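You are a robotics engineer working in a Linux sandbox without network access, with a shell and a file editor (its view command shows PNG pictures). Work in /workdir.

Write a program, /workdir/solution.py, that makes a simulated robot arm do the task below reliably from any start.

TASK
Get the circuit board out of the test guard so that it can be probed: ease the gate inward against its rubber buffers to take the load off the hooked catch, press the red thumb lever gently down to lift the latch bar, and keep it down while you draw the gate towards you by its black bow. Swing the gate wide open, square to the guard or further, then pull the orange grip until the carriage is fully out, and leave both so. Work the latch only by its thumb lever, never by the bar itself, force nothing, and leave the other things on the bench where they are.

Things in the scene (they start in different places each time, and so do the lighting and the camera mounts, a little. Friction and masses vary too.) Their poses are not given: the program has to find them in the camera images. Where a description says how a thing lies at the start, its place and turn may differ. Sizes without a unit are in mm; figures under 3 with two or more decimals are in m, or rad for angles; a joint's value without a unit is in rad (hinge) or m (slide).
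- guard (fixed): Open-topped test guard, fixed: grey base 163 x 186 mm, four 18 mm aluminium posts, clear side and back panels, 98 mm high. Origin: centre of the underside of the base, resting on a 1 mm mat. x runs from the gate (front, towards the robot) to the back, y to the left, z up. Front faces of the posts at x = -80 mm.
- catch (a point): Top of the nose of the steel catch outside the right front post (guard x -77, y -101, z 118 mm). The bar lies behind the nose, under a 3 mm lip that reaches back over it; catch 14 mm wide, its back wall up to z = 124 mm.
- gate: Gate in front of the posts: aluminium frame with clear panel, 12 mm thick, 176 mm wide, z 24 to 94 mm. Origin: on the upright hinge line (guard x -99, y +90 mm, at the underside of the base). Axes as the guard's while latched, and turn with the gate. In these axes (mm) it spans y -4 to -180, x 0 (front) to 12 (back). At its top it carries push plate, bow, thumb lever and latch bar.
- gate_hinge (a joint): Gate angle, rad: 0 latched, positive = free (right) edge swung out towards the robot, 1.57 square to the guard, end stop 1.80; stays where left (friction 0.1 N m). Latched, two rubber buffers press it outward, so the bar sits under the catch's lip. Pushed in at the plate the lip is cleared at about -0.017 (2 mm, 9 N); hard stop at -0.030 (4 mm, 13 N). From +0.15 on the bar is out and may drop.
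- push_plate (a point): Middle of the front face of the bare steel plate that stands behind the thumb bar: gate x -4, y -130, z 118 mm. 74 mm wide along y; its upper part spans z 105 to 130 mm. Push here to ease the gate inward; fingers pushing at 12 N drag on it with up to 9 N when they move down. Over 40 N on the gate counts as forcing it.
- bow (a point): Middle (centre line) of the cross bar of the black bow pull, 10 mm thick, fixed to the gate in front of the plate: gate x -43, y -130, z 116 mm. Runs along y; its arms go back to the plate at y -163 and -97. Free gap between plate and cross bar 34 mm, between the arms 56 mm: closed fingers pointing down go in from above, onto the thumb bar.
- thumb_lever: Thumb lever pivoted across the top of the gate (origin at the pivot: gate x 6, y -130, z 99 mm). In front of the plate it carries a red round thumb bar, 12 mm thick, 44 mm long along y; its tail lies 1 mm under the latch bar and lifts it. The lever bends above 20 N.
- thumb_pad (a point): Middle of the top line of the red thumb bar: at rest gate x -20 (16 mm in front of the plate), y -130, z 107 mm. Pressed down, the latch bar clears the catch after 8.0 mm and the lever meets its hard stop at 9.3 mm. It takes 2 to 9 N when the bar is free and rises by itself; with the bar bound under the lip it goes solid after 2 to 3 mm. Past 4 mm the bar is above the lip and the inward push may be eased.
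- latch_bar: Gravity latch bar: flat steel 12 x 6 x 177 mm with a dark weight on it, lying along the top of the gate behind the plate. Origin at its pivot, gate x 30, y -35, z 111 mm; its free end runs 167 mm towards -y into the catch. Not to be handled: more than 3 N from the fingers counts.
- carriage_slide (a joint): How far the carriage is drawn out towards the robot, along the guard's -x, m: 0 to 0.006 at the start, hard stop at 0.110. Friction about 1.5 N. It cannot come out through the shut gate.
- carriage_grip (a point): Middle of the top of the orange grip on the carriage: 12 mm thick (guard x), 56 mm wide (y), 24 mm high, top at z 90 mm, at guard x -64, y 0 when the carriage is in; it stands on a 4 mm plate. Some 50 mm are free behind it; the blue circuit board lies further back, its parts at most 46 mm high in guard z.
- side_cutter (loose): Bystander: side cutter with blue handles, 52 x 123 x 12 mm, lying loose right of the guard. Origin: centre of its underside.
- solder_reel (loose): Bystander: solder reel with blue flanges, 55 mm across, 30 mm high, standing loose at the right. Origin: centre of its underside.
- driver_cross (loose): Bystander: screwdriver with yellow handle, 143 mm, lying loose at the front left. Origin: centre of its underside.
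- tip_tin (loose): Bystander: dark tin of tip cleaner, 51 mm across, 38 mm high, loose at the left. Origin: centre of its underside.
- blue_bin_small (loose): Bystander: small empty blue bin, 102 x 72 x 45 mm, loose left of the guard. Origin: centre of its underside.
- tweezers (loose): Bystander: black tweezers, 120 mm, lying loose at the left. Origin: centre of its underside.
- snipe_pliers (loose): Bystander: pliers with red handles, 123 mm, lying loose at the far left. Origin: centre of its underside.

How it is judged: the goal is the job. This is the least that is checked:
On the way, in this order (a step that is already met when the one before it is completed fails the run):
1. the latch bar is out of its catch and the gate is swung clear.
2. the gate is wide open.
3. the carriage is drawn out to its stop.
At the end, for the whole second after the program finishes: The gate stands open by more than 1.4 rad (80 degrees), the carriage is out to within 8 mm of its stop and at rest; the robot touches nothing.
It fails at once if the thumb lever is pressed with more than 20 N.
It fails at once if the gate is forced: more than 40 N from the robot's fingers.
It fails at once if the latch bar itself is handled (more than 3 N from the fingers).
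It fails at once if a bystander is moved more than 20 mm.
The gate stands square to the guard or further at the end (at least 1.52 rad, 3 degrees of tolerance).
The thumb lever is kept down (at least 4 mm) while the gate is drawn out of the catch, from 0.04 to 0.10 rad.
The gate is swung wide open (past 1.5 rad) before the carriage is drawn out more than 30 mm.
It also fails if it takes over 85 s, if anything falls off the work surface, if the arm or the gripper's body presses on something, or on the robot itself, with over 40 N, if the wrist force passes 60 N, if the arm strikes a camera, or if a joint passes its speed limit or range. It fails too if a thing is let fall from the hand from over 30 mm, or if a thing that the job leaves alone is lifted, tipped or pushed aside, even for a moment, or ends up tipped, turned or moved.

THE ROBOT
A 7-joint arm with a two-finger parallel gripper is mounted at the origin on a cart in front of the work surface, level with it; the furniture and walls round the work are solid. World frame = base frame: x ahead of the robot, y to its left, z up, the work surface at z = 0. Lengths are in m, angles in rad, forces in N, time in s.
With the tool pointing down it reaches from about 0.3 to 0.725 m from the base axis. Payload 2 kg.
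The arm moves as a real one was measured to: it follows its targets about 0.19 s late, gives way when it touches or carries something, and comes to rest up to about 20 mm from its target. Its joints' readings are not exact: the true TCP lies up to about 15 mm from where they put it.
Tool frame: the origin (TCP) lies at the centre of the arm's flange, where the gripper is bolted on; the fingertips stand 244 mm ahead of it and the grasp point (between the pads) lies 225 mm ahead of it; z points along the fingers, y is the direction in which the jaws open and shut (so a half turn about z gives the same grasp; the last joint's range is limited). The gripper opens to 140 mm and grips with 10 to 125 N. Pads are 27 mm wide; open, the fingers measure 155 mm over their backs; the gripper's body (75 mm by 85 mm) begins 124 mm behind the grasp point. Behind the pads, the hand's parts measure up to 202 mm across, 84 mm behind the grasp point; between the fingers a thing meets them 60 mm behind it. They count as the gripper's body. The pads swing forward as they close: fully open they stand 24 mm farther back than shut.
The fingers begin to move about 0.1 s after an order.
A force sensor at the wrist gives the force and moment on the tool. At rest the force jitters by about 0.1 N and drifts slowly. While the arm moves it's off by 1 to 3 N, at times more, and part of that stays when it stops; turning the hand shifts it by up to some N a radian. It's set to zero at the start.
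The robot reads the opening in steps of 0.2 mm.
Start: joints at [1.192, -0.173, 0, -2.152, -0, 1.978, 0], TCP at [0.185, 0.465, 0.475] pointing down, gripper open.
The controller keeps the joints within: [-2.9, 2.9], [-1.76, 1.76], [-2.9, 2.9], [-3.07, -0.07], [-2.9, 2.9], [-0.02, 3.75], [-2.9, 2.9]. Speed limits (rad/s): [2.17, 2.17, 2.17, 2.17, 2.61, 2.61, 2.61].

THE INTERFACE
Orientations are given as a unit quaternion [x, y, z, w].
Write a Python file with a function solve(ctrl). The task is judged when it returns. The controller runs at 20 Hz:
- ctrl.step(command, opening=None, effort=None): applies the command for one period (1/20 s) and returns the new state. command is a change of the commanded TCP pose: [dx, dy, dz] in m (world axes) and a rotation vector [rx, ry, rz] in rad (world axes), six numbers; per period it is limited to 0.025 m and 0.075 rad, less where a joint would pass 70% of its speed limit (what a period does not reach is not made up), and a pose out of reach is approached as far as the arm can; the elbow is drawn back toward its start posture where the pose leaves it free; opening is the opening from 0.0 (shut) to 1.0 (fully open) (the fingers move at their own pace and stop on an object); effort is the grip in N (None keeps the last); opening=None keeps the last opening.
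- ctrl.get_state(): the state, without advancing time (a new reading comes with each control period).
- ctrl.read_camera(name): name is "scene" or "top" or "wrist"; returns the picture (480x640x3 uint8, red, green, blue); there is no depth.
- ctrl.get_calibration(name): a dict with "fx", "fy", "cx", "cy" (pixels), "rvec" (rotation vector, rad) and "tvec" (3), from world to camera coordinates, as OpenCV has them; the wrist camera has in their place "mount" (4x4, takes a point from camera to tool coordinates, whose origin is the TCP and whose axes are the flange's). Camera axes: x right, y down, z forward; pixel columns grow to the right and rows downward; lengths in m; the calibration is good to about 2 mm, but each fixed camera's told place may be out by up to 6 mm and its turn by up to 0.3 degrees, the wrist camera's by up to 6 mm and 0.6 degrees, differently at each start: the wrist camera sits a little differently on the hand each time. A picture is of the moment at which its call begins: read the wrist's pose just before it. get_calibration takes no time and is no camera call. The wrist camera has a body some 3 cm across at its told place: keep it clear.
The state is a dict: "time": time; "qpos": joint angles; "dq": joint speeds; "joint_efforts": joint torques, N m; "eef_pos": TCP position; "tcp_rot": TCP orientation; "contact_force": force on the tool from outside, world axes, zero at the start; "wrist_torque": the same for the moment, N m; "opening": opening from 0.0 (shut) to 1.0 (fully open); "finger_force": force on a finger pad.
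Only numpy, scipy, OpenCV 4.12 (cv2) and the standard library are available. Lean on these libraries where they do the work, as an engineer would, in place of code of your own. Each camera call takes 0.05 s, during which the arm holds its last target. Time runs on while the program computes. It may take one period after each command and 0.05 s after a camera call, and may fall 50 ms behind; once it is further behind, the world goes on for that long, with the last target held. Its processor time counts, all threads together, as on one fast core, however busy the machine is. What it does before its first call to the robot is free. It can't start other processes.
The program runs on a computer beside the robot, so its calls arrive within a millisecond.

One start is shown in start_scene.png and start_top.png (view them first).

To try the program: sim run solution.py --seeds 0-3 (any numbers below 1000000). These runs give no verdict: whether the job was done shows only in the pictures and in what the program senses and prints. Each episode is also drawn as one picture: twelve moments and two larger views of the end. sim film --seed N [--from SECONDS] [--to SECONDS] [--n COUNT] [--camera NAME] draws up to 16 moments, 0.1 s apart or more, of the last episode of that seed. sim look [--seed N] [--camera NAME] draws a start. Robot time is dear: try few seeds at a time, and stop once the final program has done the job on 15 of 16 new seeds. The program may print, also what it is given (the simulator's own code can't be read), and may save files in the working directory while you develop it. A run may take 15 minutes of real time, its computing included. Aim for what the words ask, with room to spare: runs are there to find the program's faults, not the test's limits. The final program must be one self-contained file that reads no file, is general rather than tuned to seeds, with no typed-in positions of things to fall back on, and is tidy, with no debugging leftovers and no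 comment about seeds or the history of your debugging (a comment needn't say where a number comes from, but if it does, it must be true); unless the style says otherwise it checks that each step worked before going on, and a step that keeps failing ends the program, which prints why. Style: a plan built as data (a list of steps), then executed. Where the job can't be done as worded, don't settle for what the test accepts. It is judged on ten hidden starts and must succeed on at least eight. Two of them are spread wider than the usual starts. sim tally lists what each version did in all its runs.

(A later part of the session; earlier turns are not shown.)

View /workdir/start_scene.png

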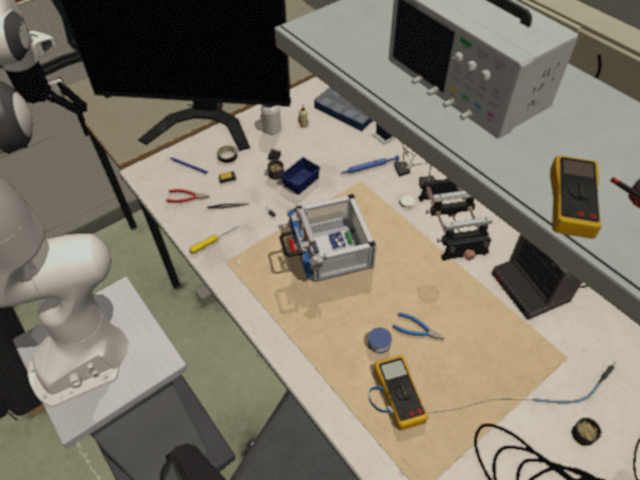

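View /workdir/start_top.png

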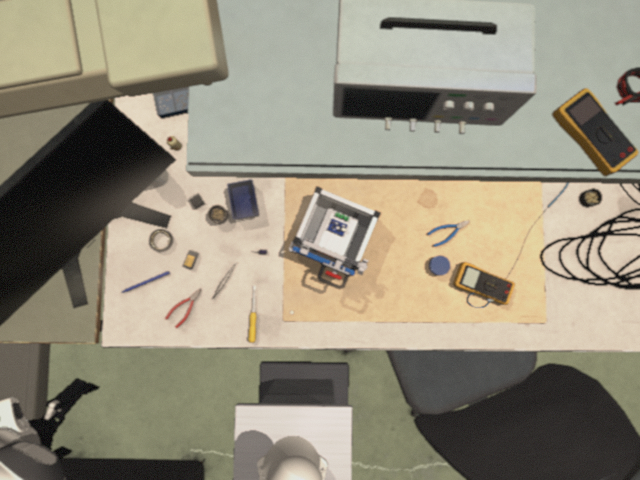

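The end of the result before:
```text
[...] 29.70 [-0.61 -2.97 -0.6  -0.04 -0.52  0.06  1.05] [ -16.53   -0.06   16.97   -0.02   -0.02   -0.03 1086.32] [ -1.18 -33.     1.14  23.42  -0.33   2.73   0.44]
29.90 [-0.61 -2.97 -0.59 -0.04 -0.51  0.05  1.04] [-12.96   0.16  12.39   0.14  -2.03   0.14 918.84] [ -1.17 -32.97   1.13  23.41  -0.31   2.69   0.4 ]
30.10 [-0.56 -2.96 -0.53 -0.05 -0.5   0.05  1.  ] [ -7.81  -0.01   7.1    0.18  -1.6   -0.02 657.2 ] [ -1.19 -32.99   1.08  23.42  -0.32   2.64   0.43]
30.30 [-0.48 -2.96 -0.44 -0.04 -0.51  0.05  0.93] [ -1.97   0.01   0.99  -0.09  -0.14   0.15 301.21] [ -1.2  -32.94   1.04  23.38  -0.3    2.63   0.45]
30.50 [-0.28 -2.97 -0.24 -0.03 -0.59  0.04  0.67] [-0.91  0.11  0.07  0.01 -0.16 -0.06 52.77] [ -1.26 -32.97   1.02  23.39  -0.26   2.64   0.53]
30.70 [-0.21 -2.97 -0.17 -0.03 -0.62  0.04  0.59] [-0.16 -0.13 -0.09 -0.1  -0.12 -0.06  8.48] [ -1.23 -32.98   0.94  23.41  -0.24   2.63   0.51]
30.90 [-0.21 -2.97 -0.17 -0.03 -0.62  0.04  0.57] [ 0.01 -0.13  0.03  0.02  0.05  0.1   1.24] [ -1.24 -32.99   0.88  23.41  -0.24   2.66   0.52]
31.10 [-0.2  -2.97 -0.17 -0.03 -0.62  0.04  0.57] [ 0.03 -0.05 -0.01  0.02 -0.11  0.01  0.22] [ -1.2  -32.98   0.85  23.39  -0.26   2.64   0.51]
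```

```bash
cd /workdir; cat > p2.py <<'E'
import numpy as np, cv2, pickle, time
from collections import deque
from scipy.spatial.transform import Rotation as Ro
exec(open('/workdir/kin.py').read())
def down(yaw): return Ro.from_euler('z',yaw)*Ro.from_euler('x',np.pi)
DT=.05
KQ=np.diag([40,30,50,25,35,25,10.]);KX=np.diag([400]*3+[15.]*3)
FR=np.array([.3,1.1,.5,1.0,.8,.6,.5])
class Arm:
    def __init__(s,ctrl):
        s.c=ctrl;s.s=ctrl.get_state();s.read();s.refs=deque([(s.tip,s.R)]*5,5);s.trim=np.zeros(6);s.log=[];s.g=(2,0,0,0);s.op=1.
    def read(s):
        s.R=Ro.from_quat(s.s['tcp_rot']);s.L=s.R.apply([0,0,.244]);s.tip=s.s['eef_pos']+s.L
    def tick(s,p,R):
        ki,kp,ff,k=s.g
        p0,R0=s.refs[-1];tw=np.r_[p-p0,(R*R0.inv()).as_rotvec()]
        p1,R1=s.refs[-4];e=np.r_[p1-s.tip,(R1*s.R.inv()).as_rotvec()];s.refs.append((p,R))
        J=fk(s.s['qpos'])[1];K=KQ+J.T@KX@J
        Jt=J.copy();Jt[:3]+=np.cross(J[3:].T,s.L).T
        v=np.linalg.pinv(Jt)@(tw/DT+k*e)
        trim=kp*e+ff*Jt@np.linalg.solve(K,FR*np.tanh(v/.01))
        d=.5*(trim-s.trim);s.trim+=d
        m=tw+ki*DT*e+d
        m[:3]-=np.cross(m[3:],s.L)
        s.s=s.c.step(m,s.op);s.read();s.log.append((s.s,e,m))
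    def go(s,q,yaw,T,hold=20,cb=None):
        p0,R0=s.refs[-1];dr=(down(yaw)*R0.inv()).as_rotvec();n=int(T*20);k0=len(s.log)
        for i in range(1,n+hold+1):
            u=min(i/n,1);u=u*u*(3-2*u)
            s.tick(p0+u*(np.array(q)-p0),Ro.from_rotvec(dr*u)*R0)
            if cb and i%10==0: cb()
        E=np.array([l[1] for l in s.log[k0:]])*1e3
        print('  max',abs(E).max(0),'at end',E[n+3],'settled',E[-1])
def solve(ctrl):
    np.set_printoptions(precision=1,suppress=True,linewidth=200)
    a=Arm(ctrl);pics=[]
    cal={n:ctrl.get_calibration(n) for n in('scene','top','wrist')}
    def pic(): pics.append((ctrl.get_state(),ctrl.read_camera('wrist')))
    y=-.22;P=np.array([.514,-.268,.185])
    a.go(P,y,4,cb=pic)
    a.go(P-[0,0,.03],y,1);pic()
    for g in [(2,0,0,0),(3,.3,0,0),(2,0,.8,2),(3,.3,.8,5),(2,.3,.8,10)]:
        a.g=g;print(g)
        a.go(P+[.004,-.005,0],y,1.5)
        a.go(P+[0,0,-.03],y,1.5)
        a.go(P+[-.08,.05,-.03],y-.6,2.5)
        a.go(P+[0,0,-.03],y,2.5);pic()
    pickle.dump((cal,a.log,pics),open('/workdir/d/p2.pkl','wb'))
E
sim run p2.py --seeds 0; python3 -c "
import pickle,cv2,numpy as np
cal,log,pics=pickle.load(open('d/p2.pkl','rb'))
I=[p[1][...,::-1] for p in pics]
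cv2.imwrite('m.png',np.vstack([np.hstack([I[3],I[5],I[9]]),np.hstack([I[10],np.max(I[:10],0),np.mean(I[:10],0).astype('u1')])]))
"
```

View /workdir/m.png

```text
seed 0: ran (69.15 s, 0.05 s of it while the program computed)
  peaks (forces smoothed over 0.04 s; joint_speed as a share of its limit): {'wrist_N': 1.59, 'joint_speed': 0.29}
  printed:
      max [15.2 10.8  4.7 16.7 17.1 41.6] at end [-6.3  7.2  2.6 13.3  0.2  6.4] settled [-5.8  1.2  2.  -5.8 -1.1  2.2]
      max [ 6.   4.6  4.2 20.3 15.6 13.2] at end [ 4.5 -3.1 -1.3 -7.  -3.4 -8. ] settled [  2.3  -1.3  -0.6  -2.1   3.1 -13.2]
    (2, 0, 0, 0)
      max [ 5.1  2.4  3.8 10.1 19.8 13.2] at end [-1.4  0.9 -0.5  0.8  1.6 -0.2] settled [-0.7  0.4 -0.4 -0.2 -0.8  0.1]
      max [ 4.5  2.   5.3  9.7 19.5  1. ] at end [ 0.9 -0.5  1.1 -1.2 -2.9  0.3] settled [ 0.1 -0.1  1.1 -0.2 -0.1 -0.1]
      max [5.3 3.5 3.9 3.1 7.8 9.1] at end [ 2.9 -0.9 -0.4  1.8 -1.   8.2] settled [ 2.1 -0.5 -0.6  3.1  1.6  8.9]
      max [ 6.2  4.2  1.9 13.2 15.6 29.5] at end [-0.7  3.6  0.6  5.7 -5.2 -9.3] settled [-1.7  2.   0.6 -0.1 -2.2 -6.2]
    (3, 0.3, 0, 0)
      max [1.9 1.9 4.7 2.  2.7 6. ] at end [ 0.1 -0.4 -1.1 -1.1  1.3 -1.7] settled [ 0.1 -0.4 -1.3 -1.2  1.2 -1.7]
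      max [ 3.6  1.   3.6 10.2 16.4  1.7] at end [ 0.3 -0.5  0.6 -2.1 -0.2  0.4] settled [ 0.  -0.4  0.6 -1.7  0.6  0.5]
      max [4.8 2.6 3.5 4.8 4.7 6.1] at end [ 2.  -0.5  0.1  2.3 -1.   5.6] settled [ 1.6 -0.3 -0.1  3.   0.3  6.1]
      max [ 4.8  2.8  2.7  7.5 10.2 23. ] at end [-0.9  2.  -0.1  2.7 -2.4 -6.6] settled [-1.2  1.3 -0.1  0.4 -1.4 -5.7]
    (2, 0, 0.8, 2)
      max [1.4 1.2 3.1 5.1 8.7 5.4] at end [-0.7  0.1  0.1 -0.3  0.8 -1. ] settled [-0.7  0.2  0.  -0.3  0.8 -0.8]
      max [2.9 1.2 2.3 5.  8.  1.9] at end [ 2.2  0.8  0.1 -1.3 -0.9 -1.5] settled [ 1.6 -0.5  0.2 -1.7 -1.  -1.3]
      max [5.9 2.7 2.4 2.5 2.9 7.4] at end [ 2.2 -1.9 -0.5 -1.7 -1.1  5.2] settled [ 1.6 -1.5 -0.5 -0.4  0.2  4.8]
      max [ 2.6  1.9  1.   6.6 11.6 11.5] at end [-1.8  1.6  0.7  1.9 -0.2 -5.5] settled [-1.8  1.6  0.6  1.9 -0.1 -5.5]
    (3, 0.3, 0.8, 5)
      max [2.1 1.6 0.7 2.3 5.3 5.5] at end [-0.2  0.7 -0.4  2.2  0.7 -0.4] settled [-0.1  0.6 -0.4  1.9  0.4 -0.3]
      max [3.8 1.7 1.7 4.  9.7 2. ] at end [ 0.7  0.1 -0.4 -0.2 -0.7 -0.5] settled [ 0.6  0.2 -0.1 -0.2 -0.7 -0.5]
      max [3.8 1.7 3.5 1.2 2.3 5. ] at end [ 1.  -0.5 -0.1 -0.2 -1.2  2.1] settled [ 0.8 -0.5 -0.1  0.1 -0.6  2. ]
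      max [ 2.3  1.9  1.2  4.   8.7 12.5] at end [-0.8  0.9  0.2  1.   0.5 -2.1] settled [-0.8  0.9  0.2  1.   0.5 -2.1]
    (2, 0.3, 0.8, 10)
      max [1.5 0.9 2.4 1.9 5.  2.1] at end [-0.5  0.1 -0.1  1.2  1.1 -0.1] settled [ 0.1  0.   0.   0.3 -0.5  0.3]
      max [2.4 1.7 3.3 2.7 6.3 2.9] at end [ 1.2  1.1 -0.2 -0.1 -1.  -1.5] settled [ 0.8  0.4  0.2 -0.2 -1.  -2.9]
      max [3.  2.2 2.2 1.9 3.  7.6] at end [ 0.3 -0.1 -0.1  0.3 -1.3 -0.9] settled [ 0.4 -0.1  0.1  0.3 -1.4 -0.9]
      max [ 4.7  3.3  2.3  4.7  8.7 22.4] at end [-0.1  0.5  0.3  1.6  0.1 -2.4] settled [-0.   0.5  0.3  1.5 -0.2 -2.4]
seed 0 drawn, picture: /workdir/pics/film_3_0.png
1 run
```

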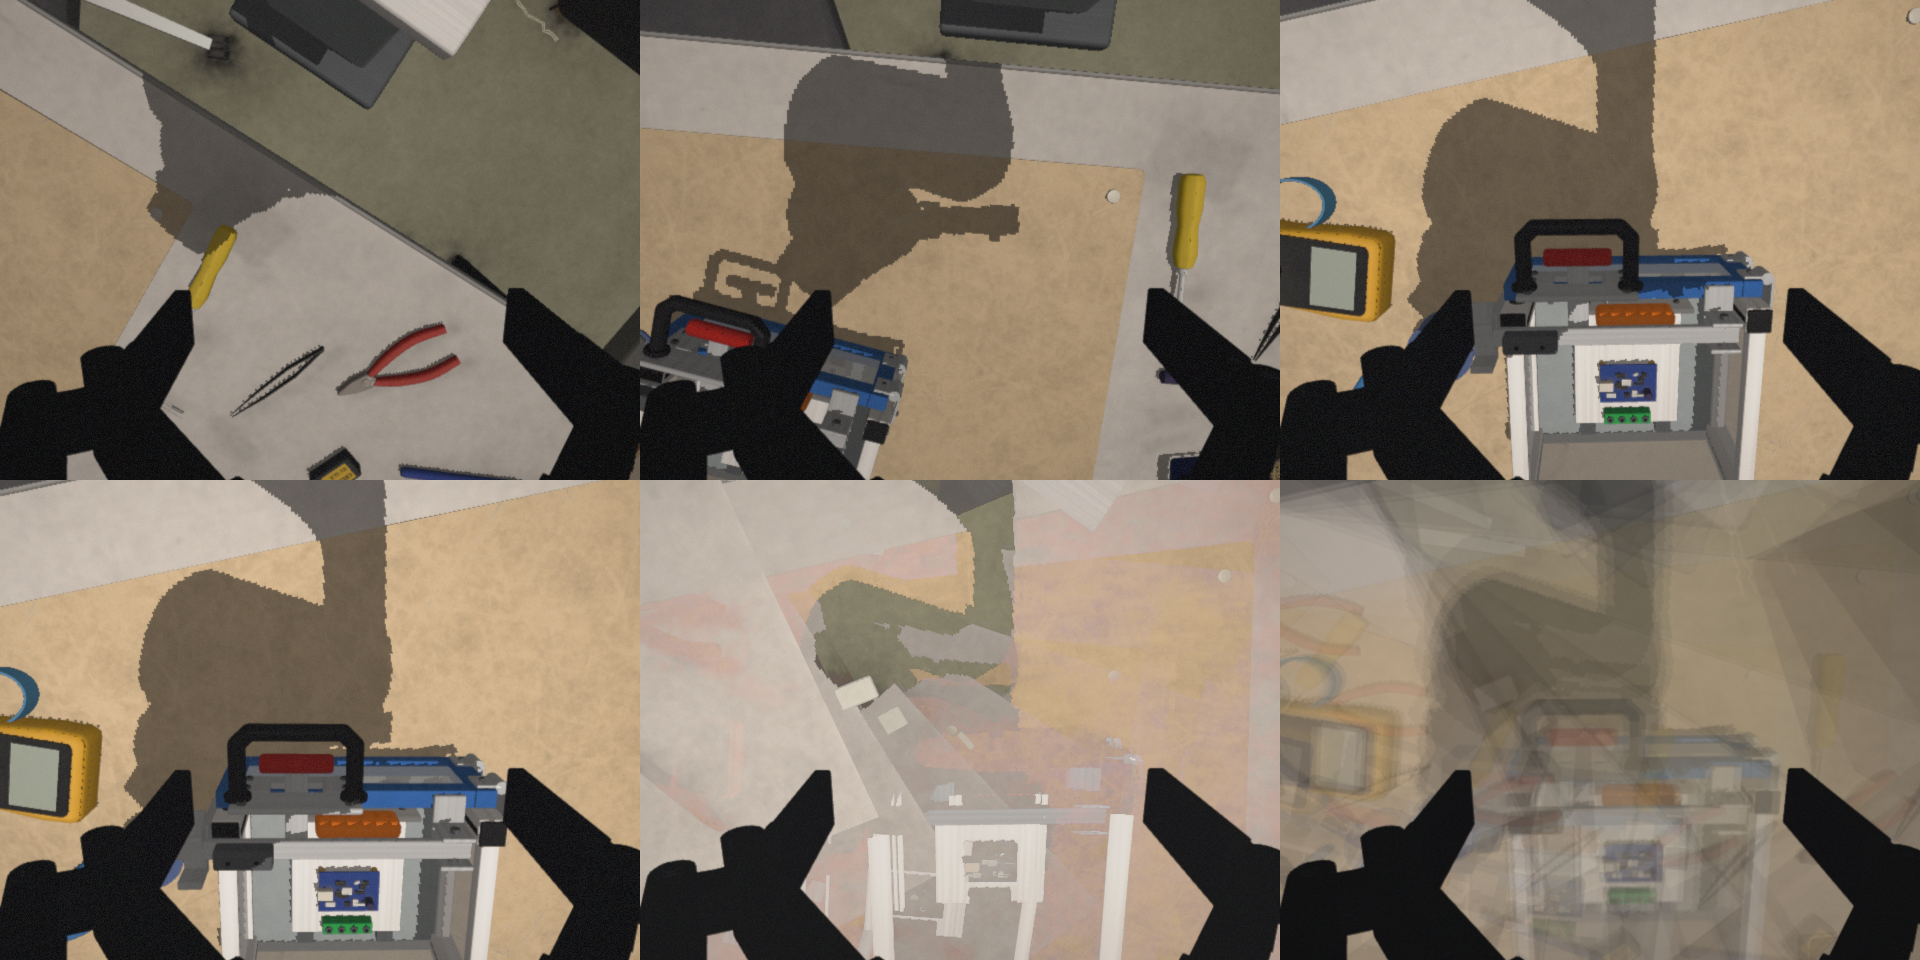

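```bash
cd /workdir; python3 -c "
import pickle,cv2,numpy as np
cal,log,pics=pickle.load(open('d/p2.pkl','rb'))
I=[p[1][...,::-1] for p in pics]
M=np.max(I[:10],0)
z=lambda a:cv2.resize(a,None,fx=8,fy=8,interpolation=cv2.INTER_NEAREST)
B=cv2.resize(I[10][230:350,210:390],None,fx=5,fy=5,interpolation=cv2.INTER_CUBIC)
B=cv2.copyMakeBorder(B,0,40,0,0,0)
cv2.imwrite('m.png',np.hstack([z(M[280:360,150:210]),z(M[280:360,490:550]),B]))
"; for s in 6 7 8 9 10 11 12 13 14 15 16 17; do sim look --seed $s --camera top; done >/dev/null; python3 -c "
import cv2,numpy as np
I=[cv2.imread(f'pics/look_{i}.png')[130:370,200:520] for i in range(9,21)]
cv2.imwrite('m2.png',cv2.resize(np.vstack([np.hstack(I[k:k+4]) for k in (0,4,8)]),None,fx=1.5,fy=1.5))
"
```

View /workdir/m.png

View /workdir/m2.png

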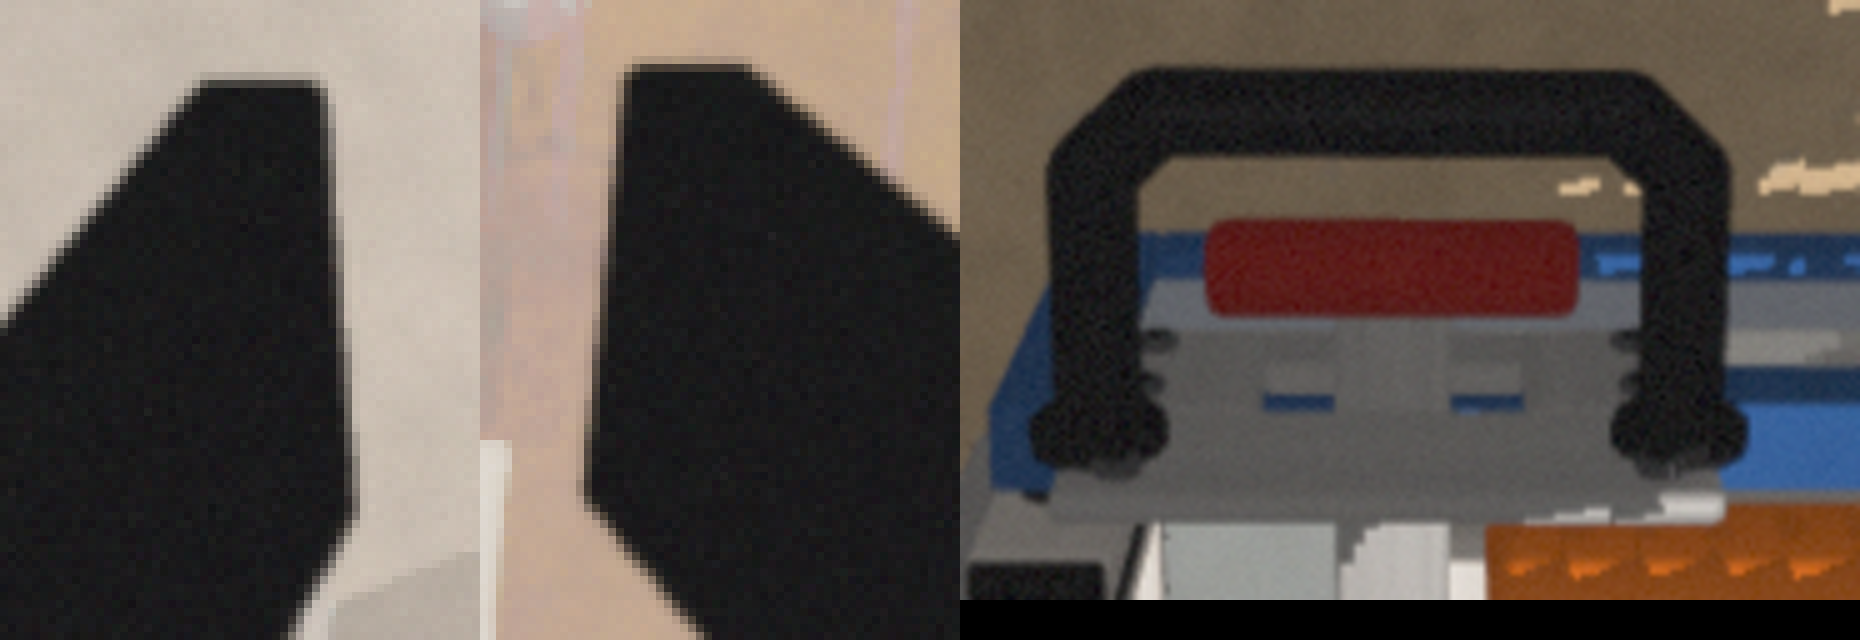

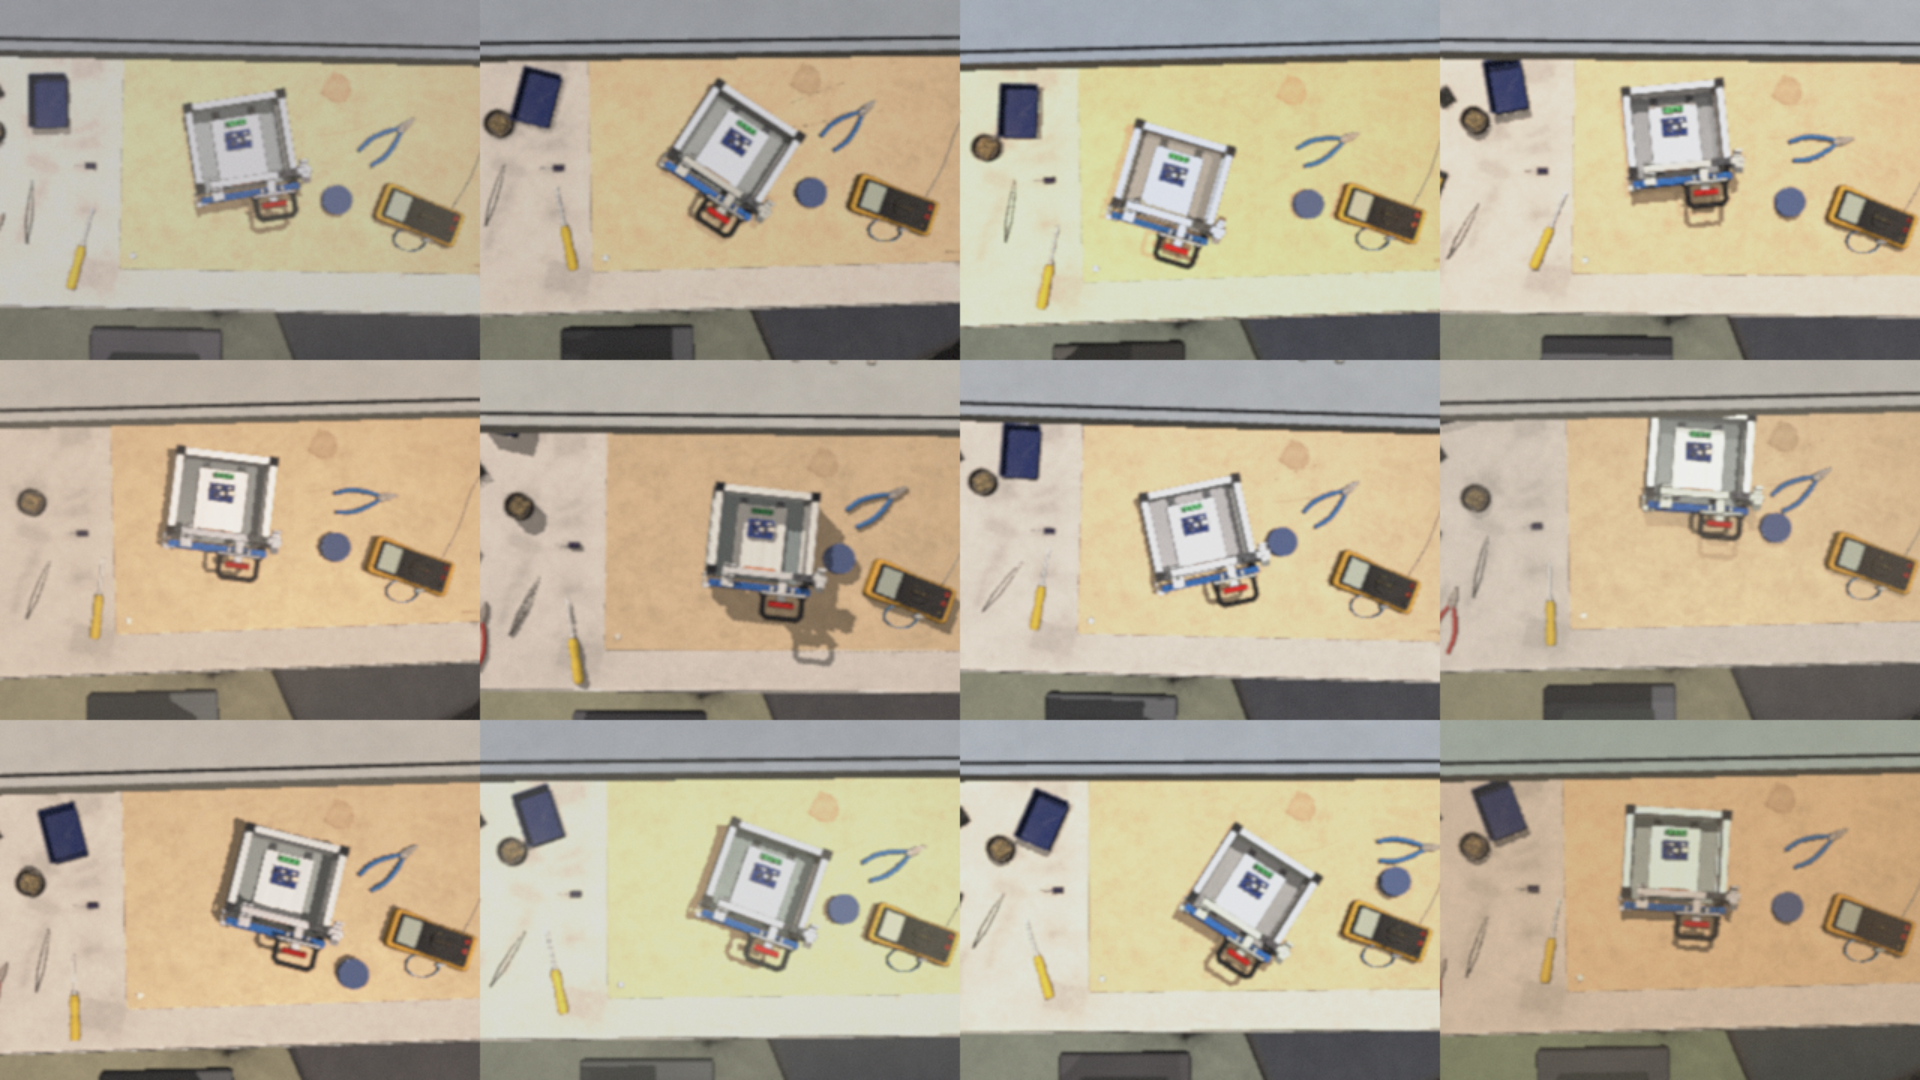

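```bash
cd /workdir; python3 -c "
import pickle,glob,cv2,numpy as np
o=pickle.load(open(glob.glob('d/p0_*')[0],'rb'))
z=lambda a:cv2.resize(a[...,::-1],None,fx=10,fy=10,interpolation=cv2.INTER_CUBIC)
cv2.imwrite('m.png',np.hstack([z(o['top'][1][130:200,170:250]),z(o['scene'][1][10:80,260:340])]))
"
```

View /workdir/m.png

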